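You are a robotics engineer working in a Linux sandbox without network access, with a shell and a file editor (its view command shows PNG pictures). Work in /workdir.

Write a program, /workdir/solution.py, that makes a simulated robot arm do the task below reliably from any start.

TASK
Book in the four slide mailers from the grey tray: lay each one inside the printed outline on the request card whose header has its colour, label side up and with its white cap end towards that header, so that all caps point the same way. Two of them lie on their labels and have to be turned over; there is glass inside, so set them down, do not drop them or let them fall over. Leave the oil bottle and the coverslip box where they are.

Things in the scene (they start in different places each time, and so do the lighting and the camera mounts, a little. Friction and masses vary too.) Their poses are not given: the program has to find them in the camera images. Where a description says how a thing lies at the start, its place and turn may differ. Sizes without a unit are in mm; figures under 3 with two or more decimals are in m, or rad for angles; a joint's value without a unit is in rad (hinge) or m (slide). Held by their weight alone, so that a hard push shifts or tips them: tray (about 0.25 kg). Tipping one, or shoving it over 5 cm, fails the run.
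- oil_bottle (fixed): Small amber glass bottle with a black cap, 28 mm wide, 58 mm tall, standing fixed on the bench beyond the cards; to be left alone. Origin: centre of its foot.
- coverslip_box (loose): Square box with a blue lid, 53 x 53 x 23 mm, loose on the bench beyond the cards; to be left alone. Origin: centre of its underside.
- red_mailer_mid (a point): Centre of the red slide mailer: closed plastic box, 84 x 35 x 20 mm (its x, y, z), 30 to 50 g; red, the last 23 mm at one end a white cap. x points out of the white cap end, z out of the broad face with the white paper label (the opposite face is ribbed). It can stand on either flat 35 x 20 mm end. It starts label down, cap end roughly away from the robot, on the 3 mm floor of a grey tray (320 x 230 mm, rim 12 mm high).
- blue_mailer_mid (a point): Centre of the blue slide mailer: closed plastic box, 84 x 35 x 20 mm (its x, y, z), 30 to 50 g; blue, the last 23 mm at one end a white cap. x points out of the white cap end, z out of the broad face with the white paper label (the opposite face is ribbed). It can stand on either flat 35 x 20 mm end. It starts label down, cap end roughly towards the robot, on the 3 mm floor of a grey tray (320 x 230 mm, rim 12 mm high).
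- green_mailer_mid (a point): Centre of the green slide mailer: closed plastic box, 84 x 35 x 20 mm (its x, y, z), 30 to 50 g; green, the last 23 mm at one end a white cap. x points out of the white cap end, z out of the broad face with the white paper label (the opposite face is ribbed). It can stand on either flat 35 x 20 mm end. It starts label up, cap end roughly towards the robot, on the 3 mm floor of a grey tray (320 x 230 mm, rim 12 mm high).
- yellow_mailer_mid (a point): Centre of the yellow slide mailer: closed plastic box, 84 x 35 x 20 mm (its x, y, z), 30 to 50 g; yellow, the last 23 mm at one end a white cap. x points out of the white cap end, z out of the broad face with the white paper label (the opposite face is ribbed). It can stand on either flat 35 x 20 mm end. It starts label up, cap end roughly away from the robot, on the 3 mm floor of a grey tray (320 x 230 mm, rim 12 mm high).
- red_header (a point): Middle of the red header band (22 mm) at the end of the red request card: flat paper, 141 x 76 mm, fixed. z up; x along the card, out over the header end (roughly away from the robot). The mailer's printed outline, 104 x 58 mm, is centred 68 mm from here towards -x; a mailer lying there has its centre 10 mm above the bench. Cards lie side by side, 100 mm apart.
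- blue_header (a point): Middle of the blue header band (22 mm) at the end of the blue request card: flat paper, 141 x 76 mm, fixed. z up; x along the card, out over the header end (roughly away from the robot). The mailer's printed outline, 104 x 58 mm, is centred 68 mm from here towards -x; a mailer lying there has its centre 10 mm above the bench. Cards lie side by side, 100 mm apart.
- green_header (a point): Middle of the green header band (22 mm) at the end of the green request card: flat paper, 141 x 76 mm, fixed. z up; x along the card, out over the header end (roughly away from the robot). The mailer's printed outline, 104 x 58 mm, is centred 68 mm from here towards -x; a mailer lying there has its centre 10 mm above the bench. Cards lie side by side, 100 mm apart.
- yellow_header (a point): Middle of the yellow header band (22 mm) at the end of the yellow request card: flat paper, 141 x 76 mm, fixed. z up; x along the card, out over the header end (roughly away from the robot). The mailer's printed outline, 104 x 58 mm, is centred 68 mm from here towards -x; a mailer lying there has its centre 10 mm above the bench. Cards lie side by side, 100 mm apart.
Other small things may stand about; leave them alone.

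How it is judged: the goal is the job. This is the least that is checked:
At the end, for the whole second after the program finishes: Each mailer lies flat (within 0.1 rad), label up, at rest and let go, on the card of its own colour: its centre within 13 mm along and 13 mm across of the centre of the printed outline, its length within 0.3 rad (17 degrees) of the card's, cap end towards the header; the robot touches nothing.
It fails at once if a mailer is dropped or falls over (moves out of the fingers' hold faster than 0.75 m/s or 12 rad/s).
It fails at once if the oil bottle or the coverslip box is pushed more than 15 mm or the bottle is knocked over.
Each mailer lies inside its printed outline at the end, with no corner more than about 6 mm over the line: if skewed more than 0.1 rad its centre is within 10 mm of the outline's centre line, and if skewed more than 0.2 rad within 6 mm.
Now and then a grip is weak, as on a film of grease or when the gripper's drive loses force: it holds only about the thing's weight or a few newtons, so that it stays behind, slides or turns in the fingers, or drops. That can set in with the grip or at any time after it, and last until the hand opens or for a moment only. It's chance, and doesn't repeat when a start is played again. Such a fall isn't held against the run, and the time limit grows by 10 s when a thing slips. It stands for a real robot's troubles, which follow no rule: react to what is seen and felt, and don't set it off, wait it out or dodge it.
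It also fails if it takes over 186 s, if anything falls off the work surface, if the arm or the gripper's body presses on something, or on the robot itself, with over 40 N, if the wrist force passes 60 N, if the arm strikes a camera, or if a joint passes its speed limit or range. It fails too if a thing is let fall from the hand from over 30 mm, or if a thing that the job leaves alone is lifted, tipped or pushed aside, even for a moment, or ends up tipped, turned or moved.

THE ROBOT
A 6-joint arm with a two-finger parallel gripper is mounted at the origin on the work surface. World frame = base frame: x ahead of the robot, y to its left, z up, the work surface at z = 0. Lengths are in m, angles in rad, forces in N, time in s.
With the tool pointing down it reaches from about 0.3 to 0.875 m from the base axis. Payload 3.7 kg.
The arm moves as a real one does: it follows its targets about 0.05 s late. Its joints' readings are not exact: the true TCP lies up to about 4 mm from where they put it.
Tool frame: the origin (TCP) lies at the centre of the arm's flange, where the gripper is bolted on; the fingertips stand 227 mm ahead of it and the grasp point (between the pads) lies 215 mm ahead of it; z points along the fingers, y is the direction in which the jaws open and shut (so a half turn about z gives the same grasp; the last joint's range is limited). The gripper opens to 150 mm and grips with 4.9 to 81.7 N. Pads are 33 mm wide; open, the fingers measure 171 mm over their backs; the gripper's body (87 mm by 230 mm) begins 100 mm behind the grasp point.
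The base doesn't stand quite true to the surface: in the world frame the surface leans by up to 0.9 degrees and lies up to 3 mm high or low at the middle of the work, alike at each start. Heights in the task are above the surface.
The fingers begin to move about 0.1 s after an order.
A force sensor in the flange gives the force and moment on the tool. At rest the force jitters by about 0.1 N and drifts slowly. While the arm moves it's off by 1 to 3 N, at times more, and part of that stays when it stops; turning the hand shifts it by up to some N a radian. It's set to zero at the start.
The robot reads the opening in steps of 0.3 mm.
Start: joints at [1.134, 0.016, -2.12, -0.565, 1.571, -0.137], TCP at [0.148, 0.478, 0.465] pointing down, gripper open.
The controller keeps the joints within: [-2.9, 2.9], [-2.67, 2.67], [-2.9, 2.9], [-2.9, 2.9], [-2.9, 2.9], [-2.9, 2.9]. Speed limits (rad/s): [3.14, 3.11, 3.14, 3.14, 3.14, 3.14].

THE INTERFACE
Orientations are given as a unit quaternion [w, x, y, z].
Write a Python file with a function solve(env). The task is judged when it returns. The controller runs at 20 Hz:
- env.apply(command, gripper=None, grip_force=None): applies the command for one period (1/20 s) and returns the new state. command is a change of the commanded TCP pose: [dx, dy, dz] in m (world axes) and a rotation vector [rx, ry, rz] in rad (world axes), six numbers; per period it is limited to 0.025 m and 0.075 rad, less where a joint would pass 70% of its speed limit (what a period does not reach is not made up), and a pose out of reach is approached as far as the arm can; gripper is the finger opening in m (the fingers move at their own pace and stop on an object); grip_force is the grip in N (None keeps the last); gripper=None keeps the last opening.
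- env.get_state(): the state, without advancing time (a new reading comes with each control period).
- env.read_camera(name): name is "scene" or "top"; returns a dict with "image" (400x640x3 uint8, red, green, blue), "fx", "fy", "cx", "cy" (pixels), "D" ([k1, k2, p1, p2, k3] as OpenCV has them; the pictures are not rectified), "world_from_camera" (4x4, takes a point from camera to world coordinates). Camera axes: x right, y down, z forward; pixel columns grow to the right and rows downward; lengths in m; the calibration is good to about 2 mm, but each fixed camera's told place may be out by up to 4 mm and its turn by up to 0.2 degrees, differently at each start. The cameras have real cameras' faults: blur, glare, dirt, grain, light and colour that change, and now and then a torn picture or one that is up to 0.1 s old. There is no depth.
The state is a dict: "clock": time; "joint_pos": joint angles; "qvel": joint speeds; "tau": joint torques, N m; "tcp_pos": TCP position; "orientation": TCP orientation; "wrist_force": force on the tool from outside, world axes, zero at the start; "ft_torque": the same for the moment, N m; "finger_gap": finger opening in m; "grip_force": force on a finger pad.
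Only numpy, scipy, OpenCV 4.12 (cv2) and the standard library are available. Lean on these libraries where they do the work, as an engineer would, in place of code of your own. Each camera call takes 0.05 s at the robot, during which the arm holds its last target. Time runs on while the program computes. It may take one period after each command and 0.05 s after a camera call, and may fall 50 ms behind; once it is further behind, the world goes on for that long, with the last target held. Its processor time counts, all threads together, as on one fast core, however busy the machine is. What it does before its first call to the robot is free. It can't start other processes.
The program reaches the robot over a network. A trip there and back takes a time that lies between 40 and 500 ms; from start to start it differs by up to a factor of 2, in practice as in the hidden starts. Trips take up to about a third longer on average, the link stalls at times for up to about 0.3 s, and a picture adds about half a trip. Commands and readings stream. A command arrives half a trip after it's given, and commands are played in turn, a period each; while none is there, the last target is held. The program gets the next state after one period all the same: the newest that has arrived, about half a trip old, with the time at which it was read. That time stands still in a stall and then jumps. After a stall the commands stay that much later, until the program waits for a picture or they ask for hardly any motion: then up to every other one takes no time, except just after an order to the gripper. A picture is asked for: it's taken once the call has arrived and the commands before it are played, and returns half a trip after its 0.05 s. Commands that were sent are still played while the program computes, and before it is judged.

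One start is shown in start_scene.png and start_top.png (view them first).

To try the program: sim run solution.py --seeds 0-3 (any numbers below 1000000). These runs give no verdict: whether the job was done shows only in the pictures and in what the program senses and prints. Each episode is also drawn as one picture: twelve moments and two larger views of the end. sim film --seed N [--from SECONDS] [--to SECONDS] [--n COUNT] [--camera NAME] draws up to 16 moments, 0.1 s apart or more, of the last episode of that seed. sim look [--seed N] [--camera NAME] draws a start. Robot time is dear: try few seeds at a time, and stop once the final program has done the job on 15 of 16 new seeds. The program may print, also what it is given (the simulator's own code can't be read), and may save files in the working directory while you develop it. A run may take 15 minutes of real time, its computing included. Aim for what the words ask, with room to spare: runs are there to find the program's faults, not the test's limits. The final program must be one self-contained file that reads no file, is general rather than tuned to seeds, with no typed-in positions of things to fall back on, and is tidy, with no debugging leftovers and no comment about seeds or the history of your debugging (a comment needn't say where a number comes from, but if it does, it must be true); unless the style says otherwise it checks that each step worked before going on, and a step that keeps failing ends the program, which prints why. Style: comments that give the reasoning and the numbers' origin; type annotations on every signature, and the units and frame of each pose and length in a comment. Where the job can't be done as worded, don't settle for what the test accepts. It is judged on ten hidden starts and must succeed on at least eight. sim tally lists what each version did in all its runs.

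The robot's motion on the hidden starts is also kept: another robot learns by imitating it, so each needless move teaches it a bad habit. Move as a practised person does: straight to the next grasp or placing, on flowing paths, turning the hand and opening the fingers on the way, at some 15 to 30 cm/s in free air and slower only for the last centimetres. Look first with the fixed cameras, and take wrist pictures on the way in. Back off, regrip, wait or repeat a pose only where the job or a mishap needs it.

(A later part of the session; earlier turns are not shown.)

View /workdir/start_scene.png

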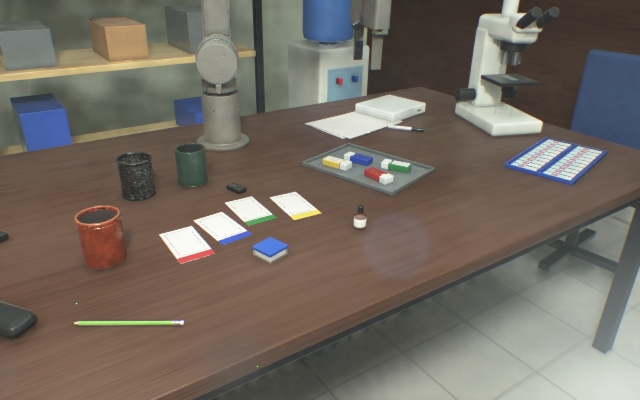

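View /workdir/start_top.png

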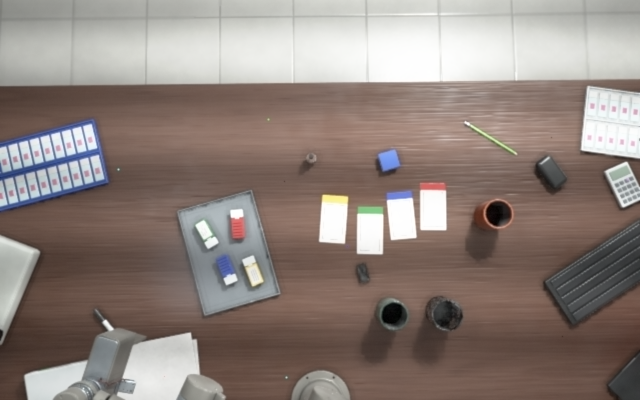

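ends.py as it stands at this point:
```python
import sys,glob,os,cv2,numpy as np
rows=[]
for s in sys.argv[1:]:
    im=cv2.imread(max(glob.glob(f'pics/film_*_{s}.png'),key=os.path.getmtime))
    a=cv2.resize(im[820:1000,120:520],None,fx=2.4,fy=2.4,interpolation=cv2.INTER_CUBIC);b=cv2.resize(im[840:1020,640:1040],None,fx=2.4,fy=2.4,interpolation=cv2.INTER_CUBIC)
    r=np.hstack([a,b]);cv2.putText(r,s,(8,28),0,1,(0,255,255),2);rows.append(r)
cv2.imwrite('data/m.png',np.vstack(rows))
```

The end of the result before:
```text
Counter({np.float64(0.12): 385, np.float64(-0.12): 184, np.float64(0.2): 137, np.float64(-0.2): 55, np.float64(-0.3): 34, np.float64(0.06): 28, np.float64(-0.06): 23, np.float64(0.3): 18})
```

```bash
cd /workdir; sim run solution.py --seeds 104-107; python ends.py 104 105 106 107; sim tally | tail -1
```

View /workdir/data/m.png

```text
seed 104: ran (42.92 s, 2.42 s of it while the program computed)
  peaks (forces smoothed over 0.04 s; joint_speed as a share of its limit): {'wrist_N': 20.33, 'joint_speed': 0.5}
  printed:
    Booked in, each seen this far inside its outline: red 10 mm, blue 10 mm, green 9 mm, yellow 9 mm
seed 105: ran (41.16 s, 2.45 s of it while the program computed)
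  peaks (forces smoothed over 0.04 s; joint_speed as a share of its limit): {'wrist_N': 11.08, 'joint_speed': 0.49}
  printed:
    Booked in, each seen this far inside its outline: red 9 mm, blue 7 mm, green 7 mm, yellow 9 mm
seed 106: ran (43.52 s, 2.17 s of it while the program computed)
  peaks (forces smoothed over 0.04 s; joint_speed as a share of its limit): {'wrist_N': 12.82, 'joint_speed': 0.52}
  printed:
    Booked in, each seen this far inside its outline: red 9 mm, blue 10 mm, green 7 mm, yellow 9 mm
seed 107: ran (43.48 s, 2.41 s of it while the program computed)
  peaks (forces smoothed over 0.04 s; joint_speed as a share of its limit): {'wrist_N': 14.58, 'joint_speed': 0.49}
  printed:
    Booked in, each seen this far inside its outline: red 9 mm, blue 9 mm, green 9 mm, yellow 8 mm
seed 104 drawn, picture: /workdir/pics/film_64_104.png
seed 105 drawn, picture: /workdir/pics/film_64_105.png
seed 106 drawn, picture: /workdir/pics/film_64_106.png
seed 107 drawn, picture: /workdir/pics/film_64_107.png
4 run
version 18, solution.py as it stands: 4 runs, on seeds 104-107; peak wrist force 20 N, highest fall 0 mm, largest shift of a thing to be left alone 0 mm
```

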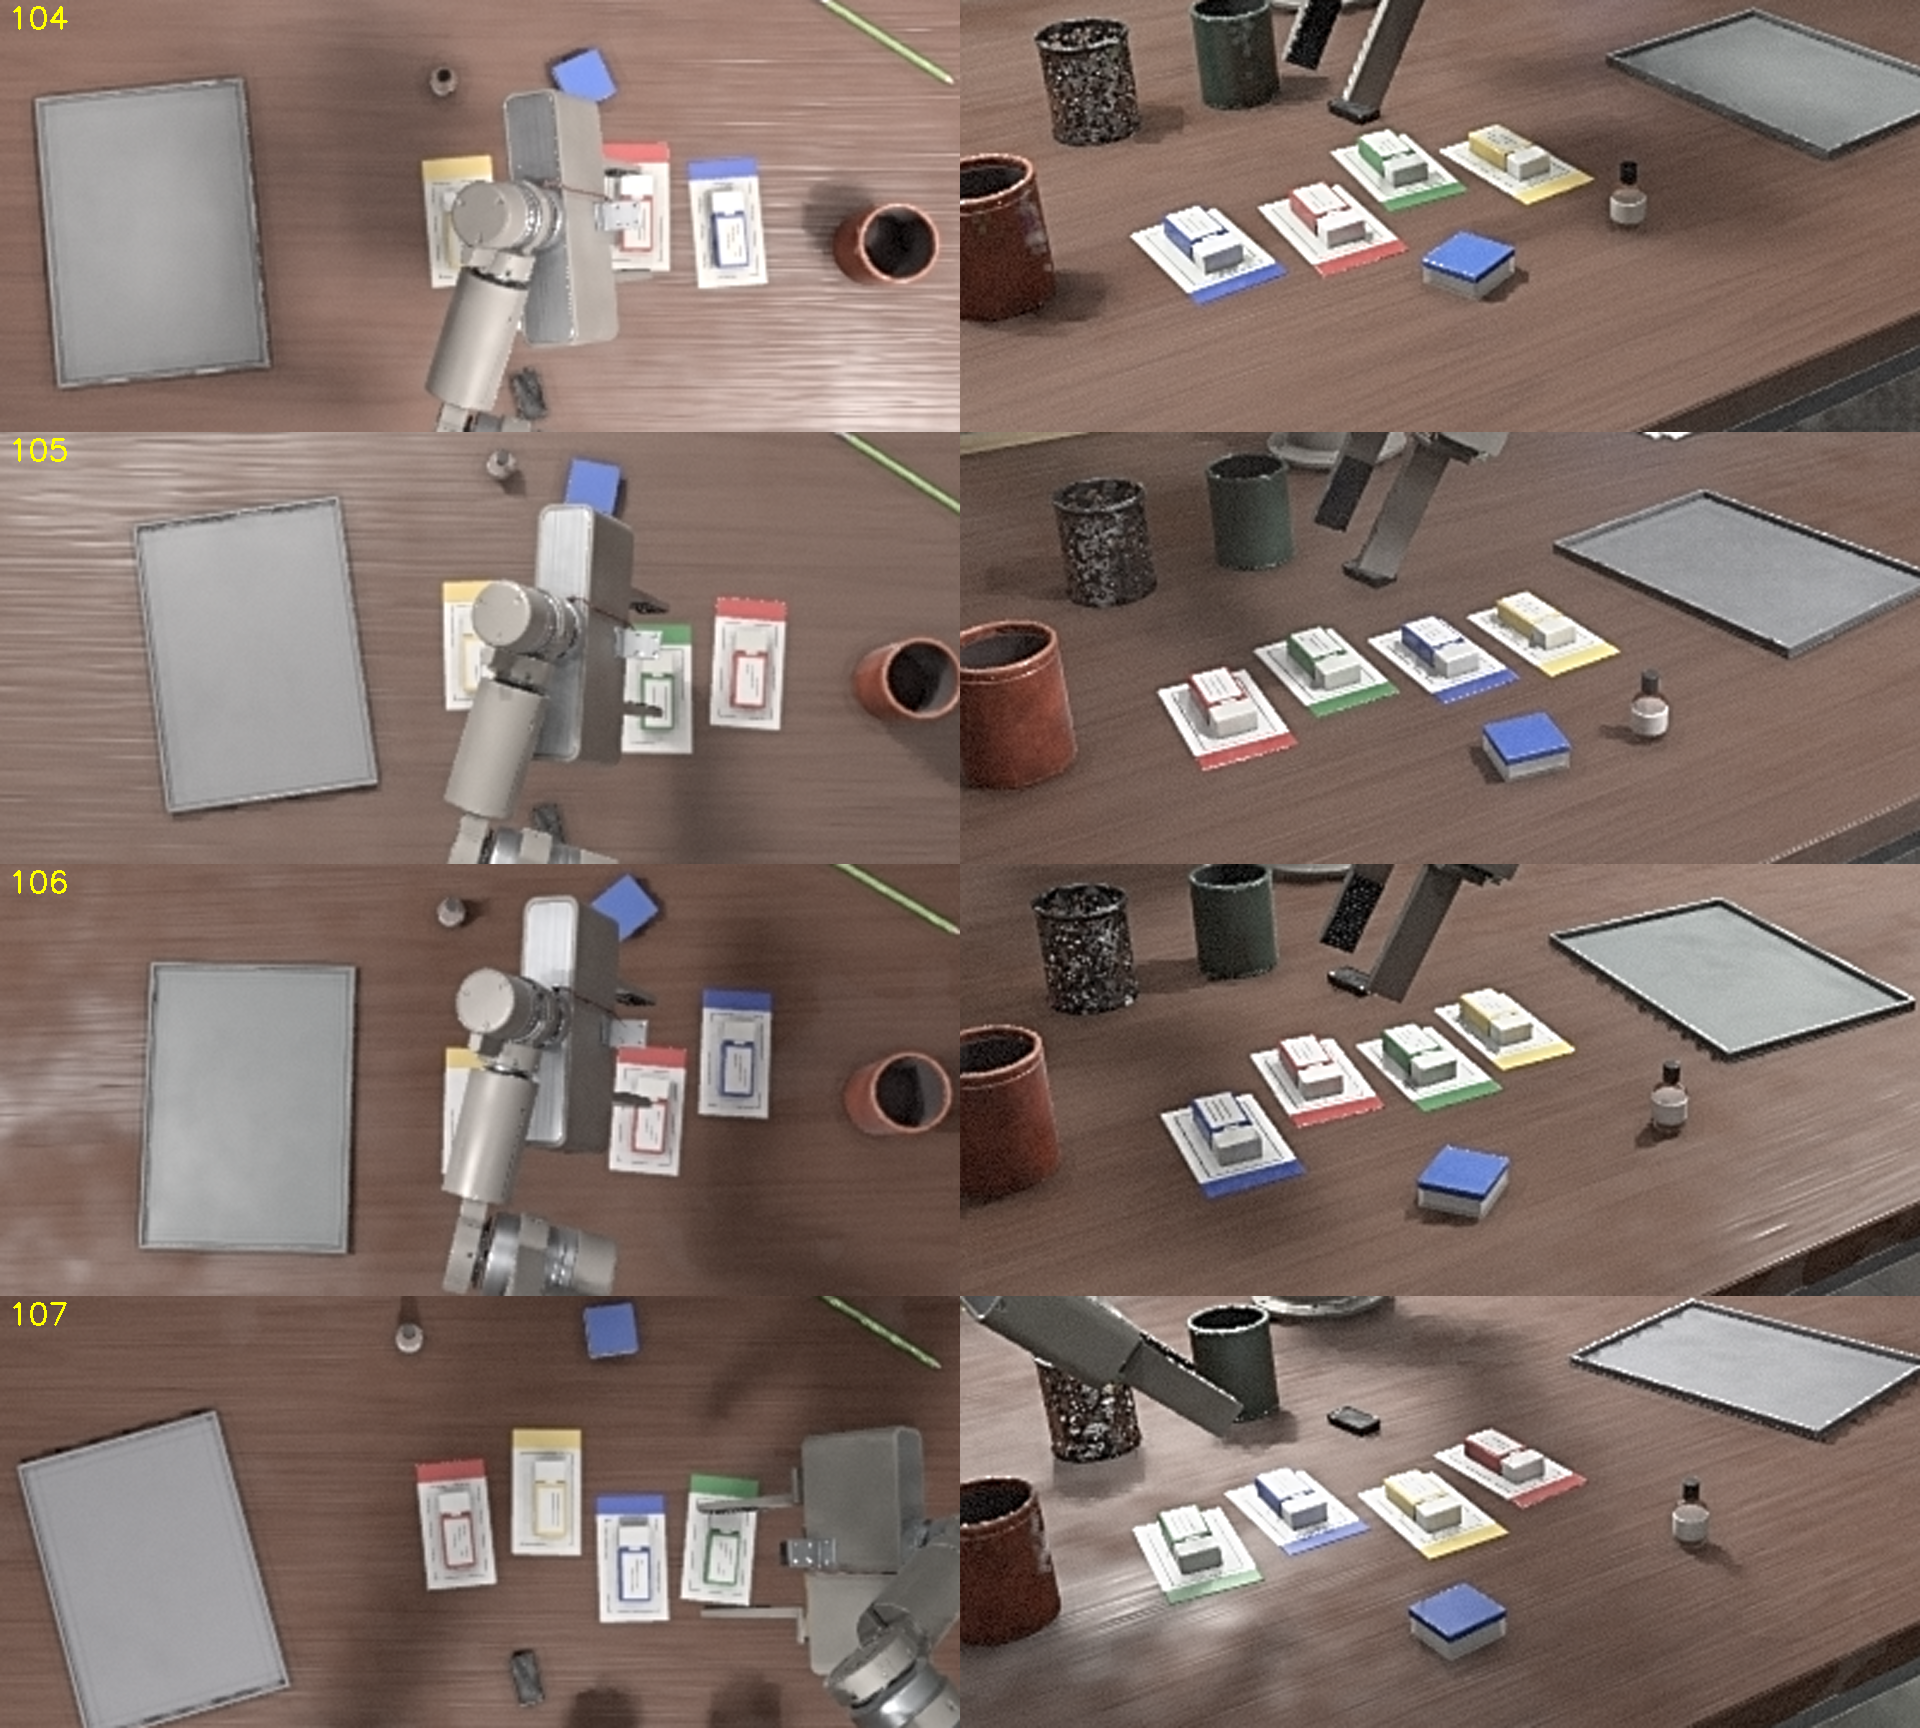

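```bash
cd /workdir; sim run solution.py --seeds 108-111; python ends.py 108 109 110 111; sim tally | tail -1
```

View /workdir/data/m.png

```text
seed 108: ran (42.9 s, 2.83 s of it while the program computed)
  peaks (forces smoothed over 0.04 s; joint_speed as a share of its limit): {'wrist_N': 15.4, 'joint_speed': 0.49}
  printed:
    Booked in, each seen this far inside its outline: red 8 mm, blue 8 mm, green 7 mm, yellow 9 mm
seed 109: ran (44.84 s, 2.53 s of it while the program computed)
  peaks (forces smoothed over 0.04 s; joint_speed as a share of its limit): {'wrist_N': 15.21, 'joint_speed': 0.48}
  printed:
    Booked in, each seen this far inside its outline: red 8 mm, blue 9 mm, green 9 mm, yellow 10 mm
seed 110: ran (47.25 s, 2.42 s of it while the program computed)
  peaks (forces smoothed over 0.04 s; joint_speed as a share of its limit): {'wrist_N': 13.26, 'joint_speed': 0.48}
  printed:
    Booked in, each seen this far inside its outline: red 8 mm, blue 9 mm, green 7 mm, yellow 7 mm
seed 111: ran (6.78 s, 3.48 s of it while the program computed)
  peaks (forces smoothed over 0.04 s; joint_speed as a share of its limit): {'wrist_N': 0.05, 'joint_speed': 0.0}
  printed:
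    Stopped: cannot find the red card in the pictures
seed 108 drawn, picture: /workdir/pics/film_68_108.png
seed 109 drawn, picture: /workdir/pics/film_68_109.png
seed 110 drawn, picture: /workdir/pics/film_68_110.png
4 run
version 18, solution.py as it stands: 8 runs, on seeds 104-111; peak wrist force 20 N, highest fall 0 mm, largest shift of a thing to be left alone 0 mm
Traceback (most recent call last):
  File "/workdir/ends.py", line 4, in <module>
    im=cv2.imread(max(glob.glob(f'pics/film_*_{s}.png'),key=os.path.getmtime))
                  ~~~^^^^^^^^^^^^^^^^^^^^^^^^^^^^^^^^^^^^^^^^^^^^^^^^^^^^^^^^
ValueError: max() iterable argument is empty
```

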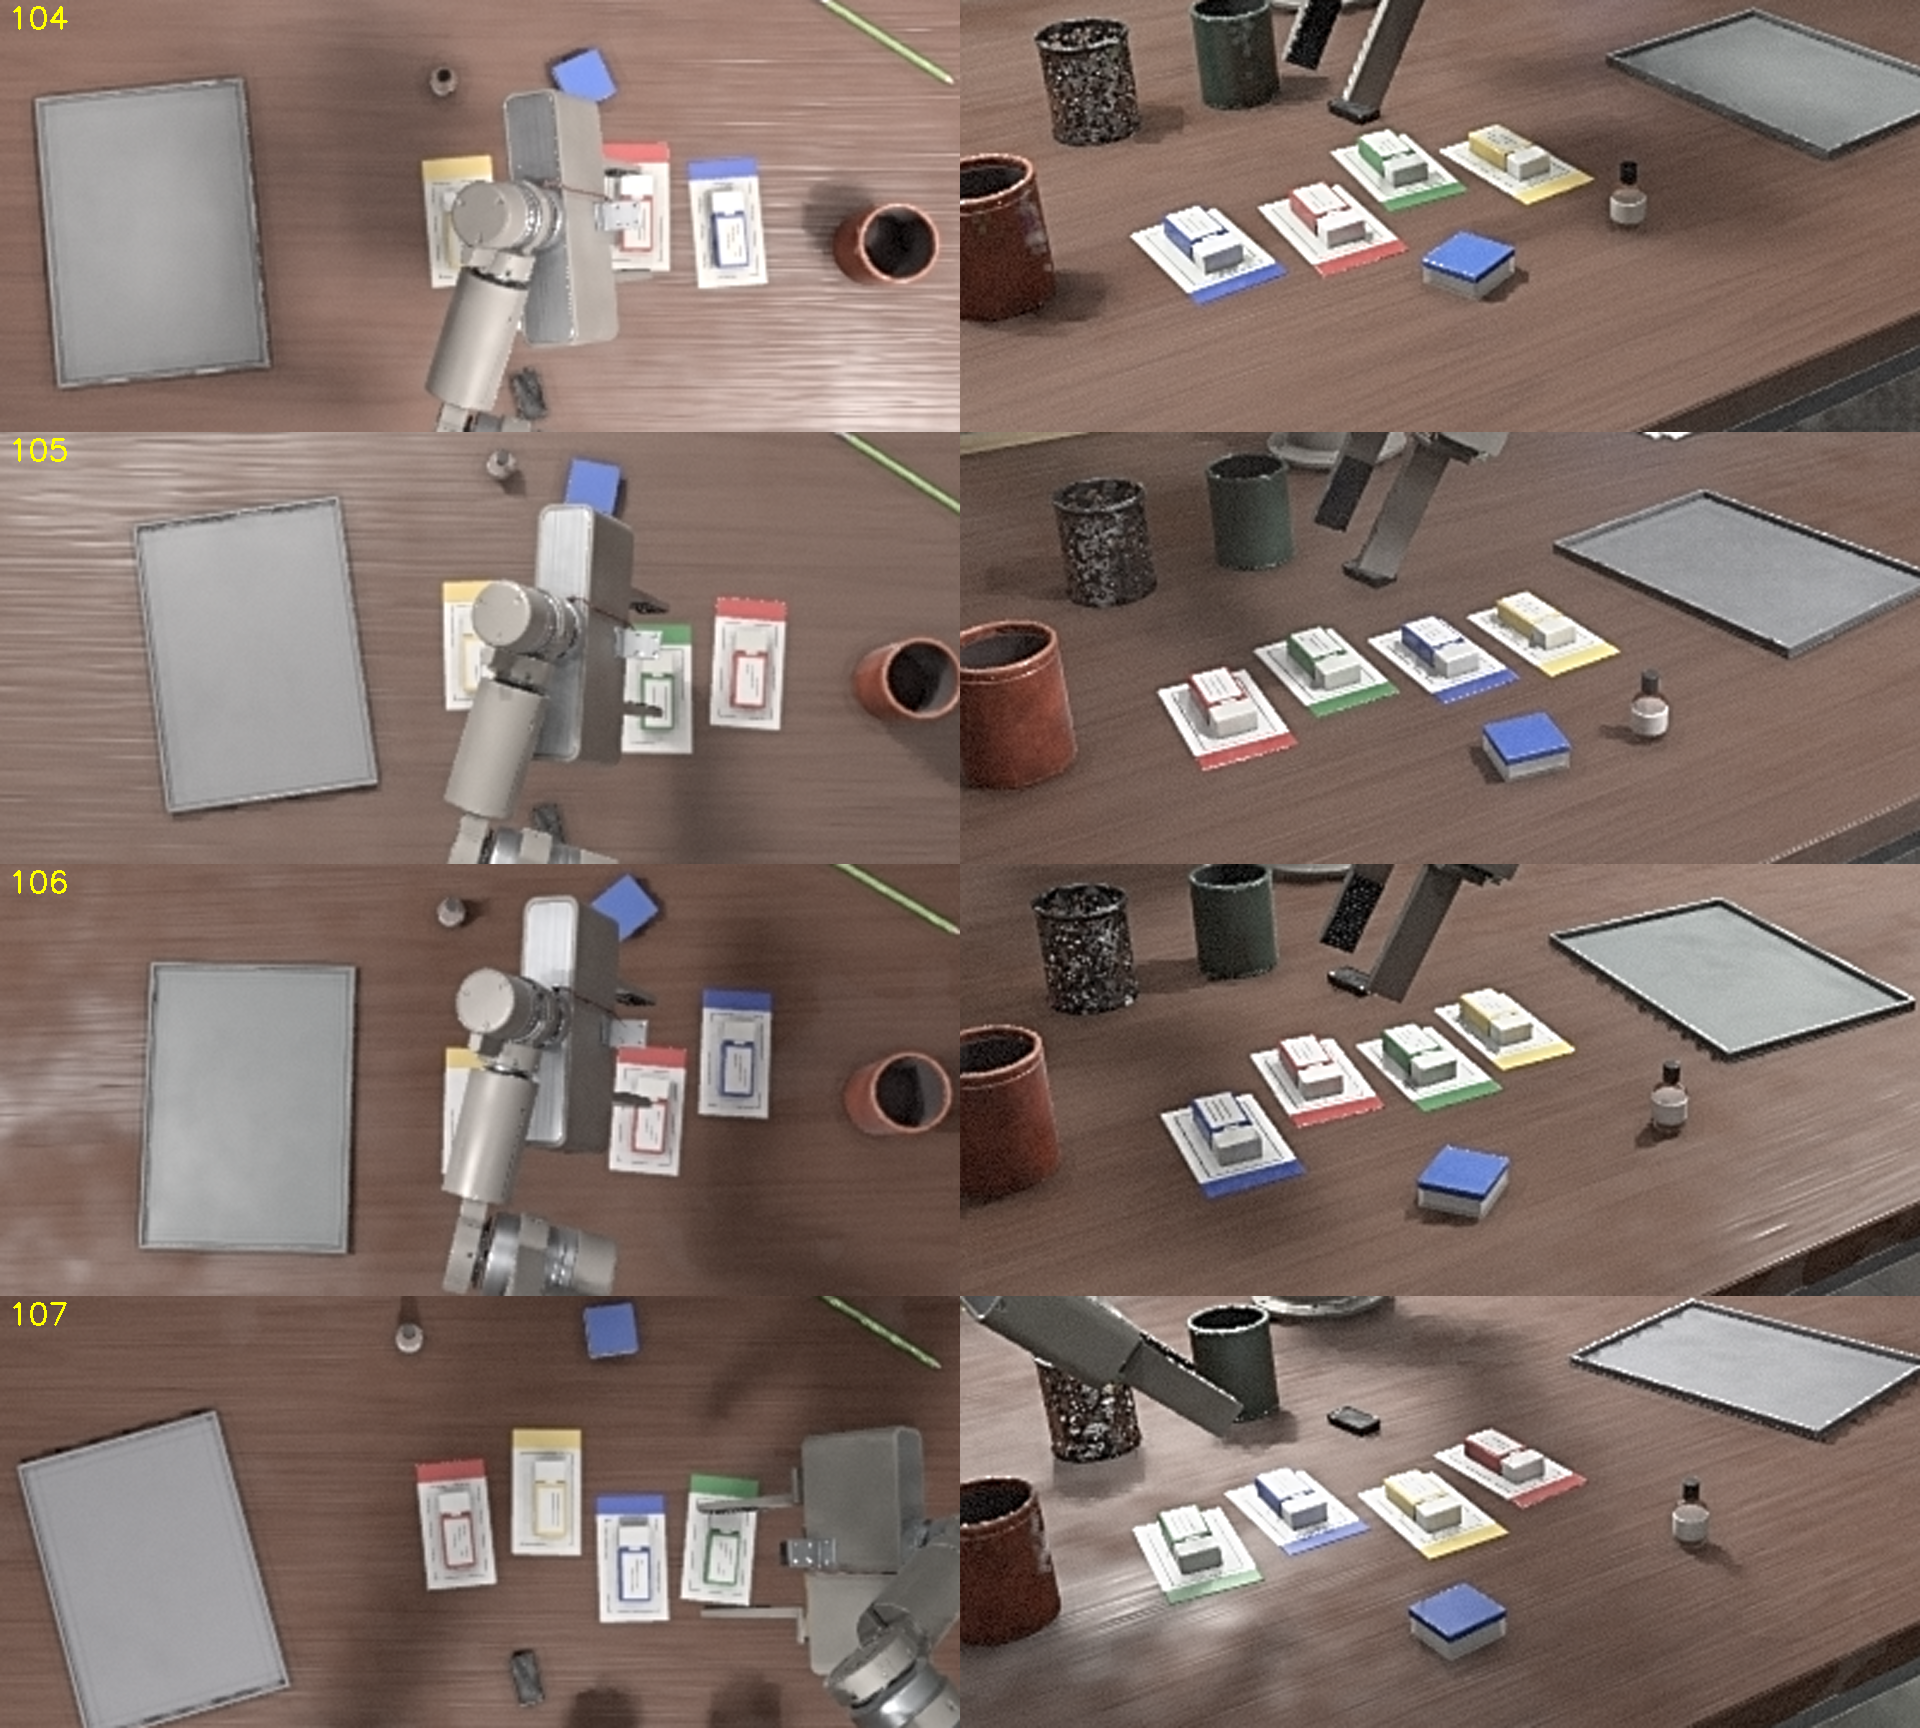

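```bash
cd /workdir; cat probe.py; python ends.py 108 109 110; cp data/m.png data/m2.png; ls data/p_* > /tmp/before; sim run probe.py --seeds 111; ls -t data/p_* | head -1
```

View /workdir/data/m2.png

```text
import pickle, time
def solve(env):
    out={'top':[],'scene':[]}
    for i in range(2):
        for n in ('top','scene'):
            out[n].append(env.read_camera(n))
    print(env.get_state()['clock'])
    pickle.dump(out,open('/workdir/data/p_tmp.pkl','wb'))
seed 111: ran (1.75 s)
  peaks (forces smoothed over 0.04 s; joint_speed as a share of its limit): {'wrist_N': 0.05, 'joint_speed': 0.0}
  printed:
    0.4333
1 run
data/p_tmp.pkl
```

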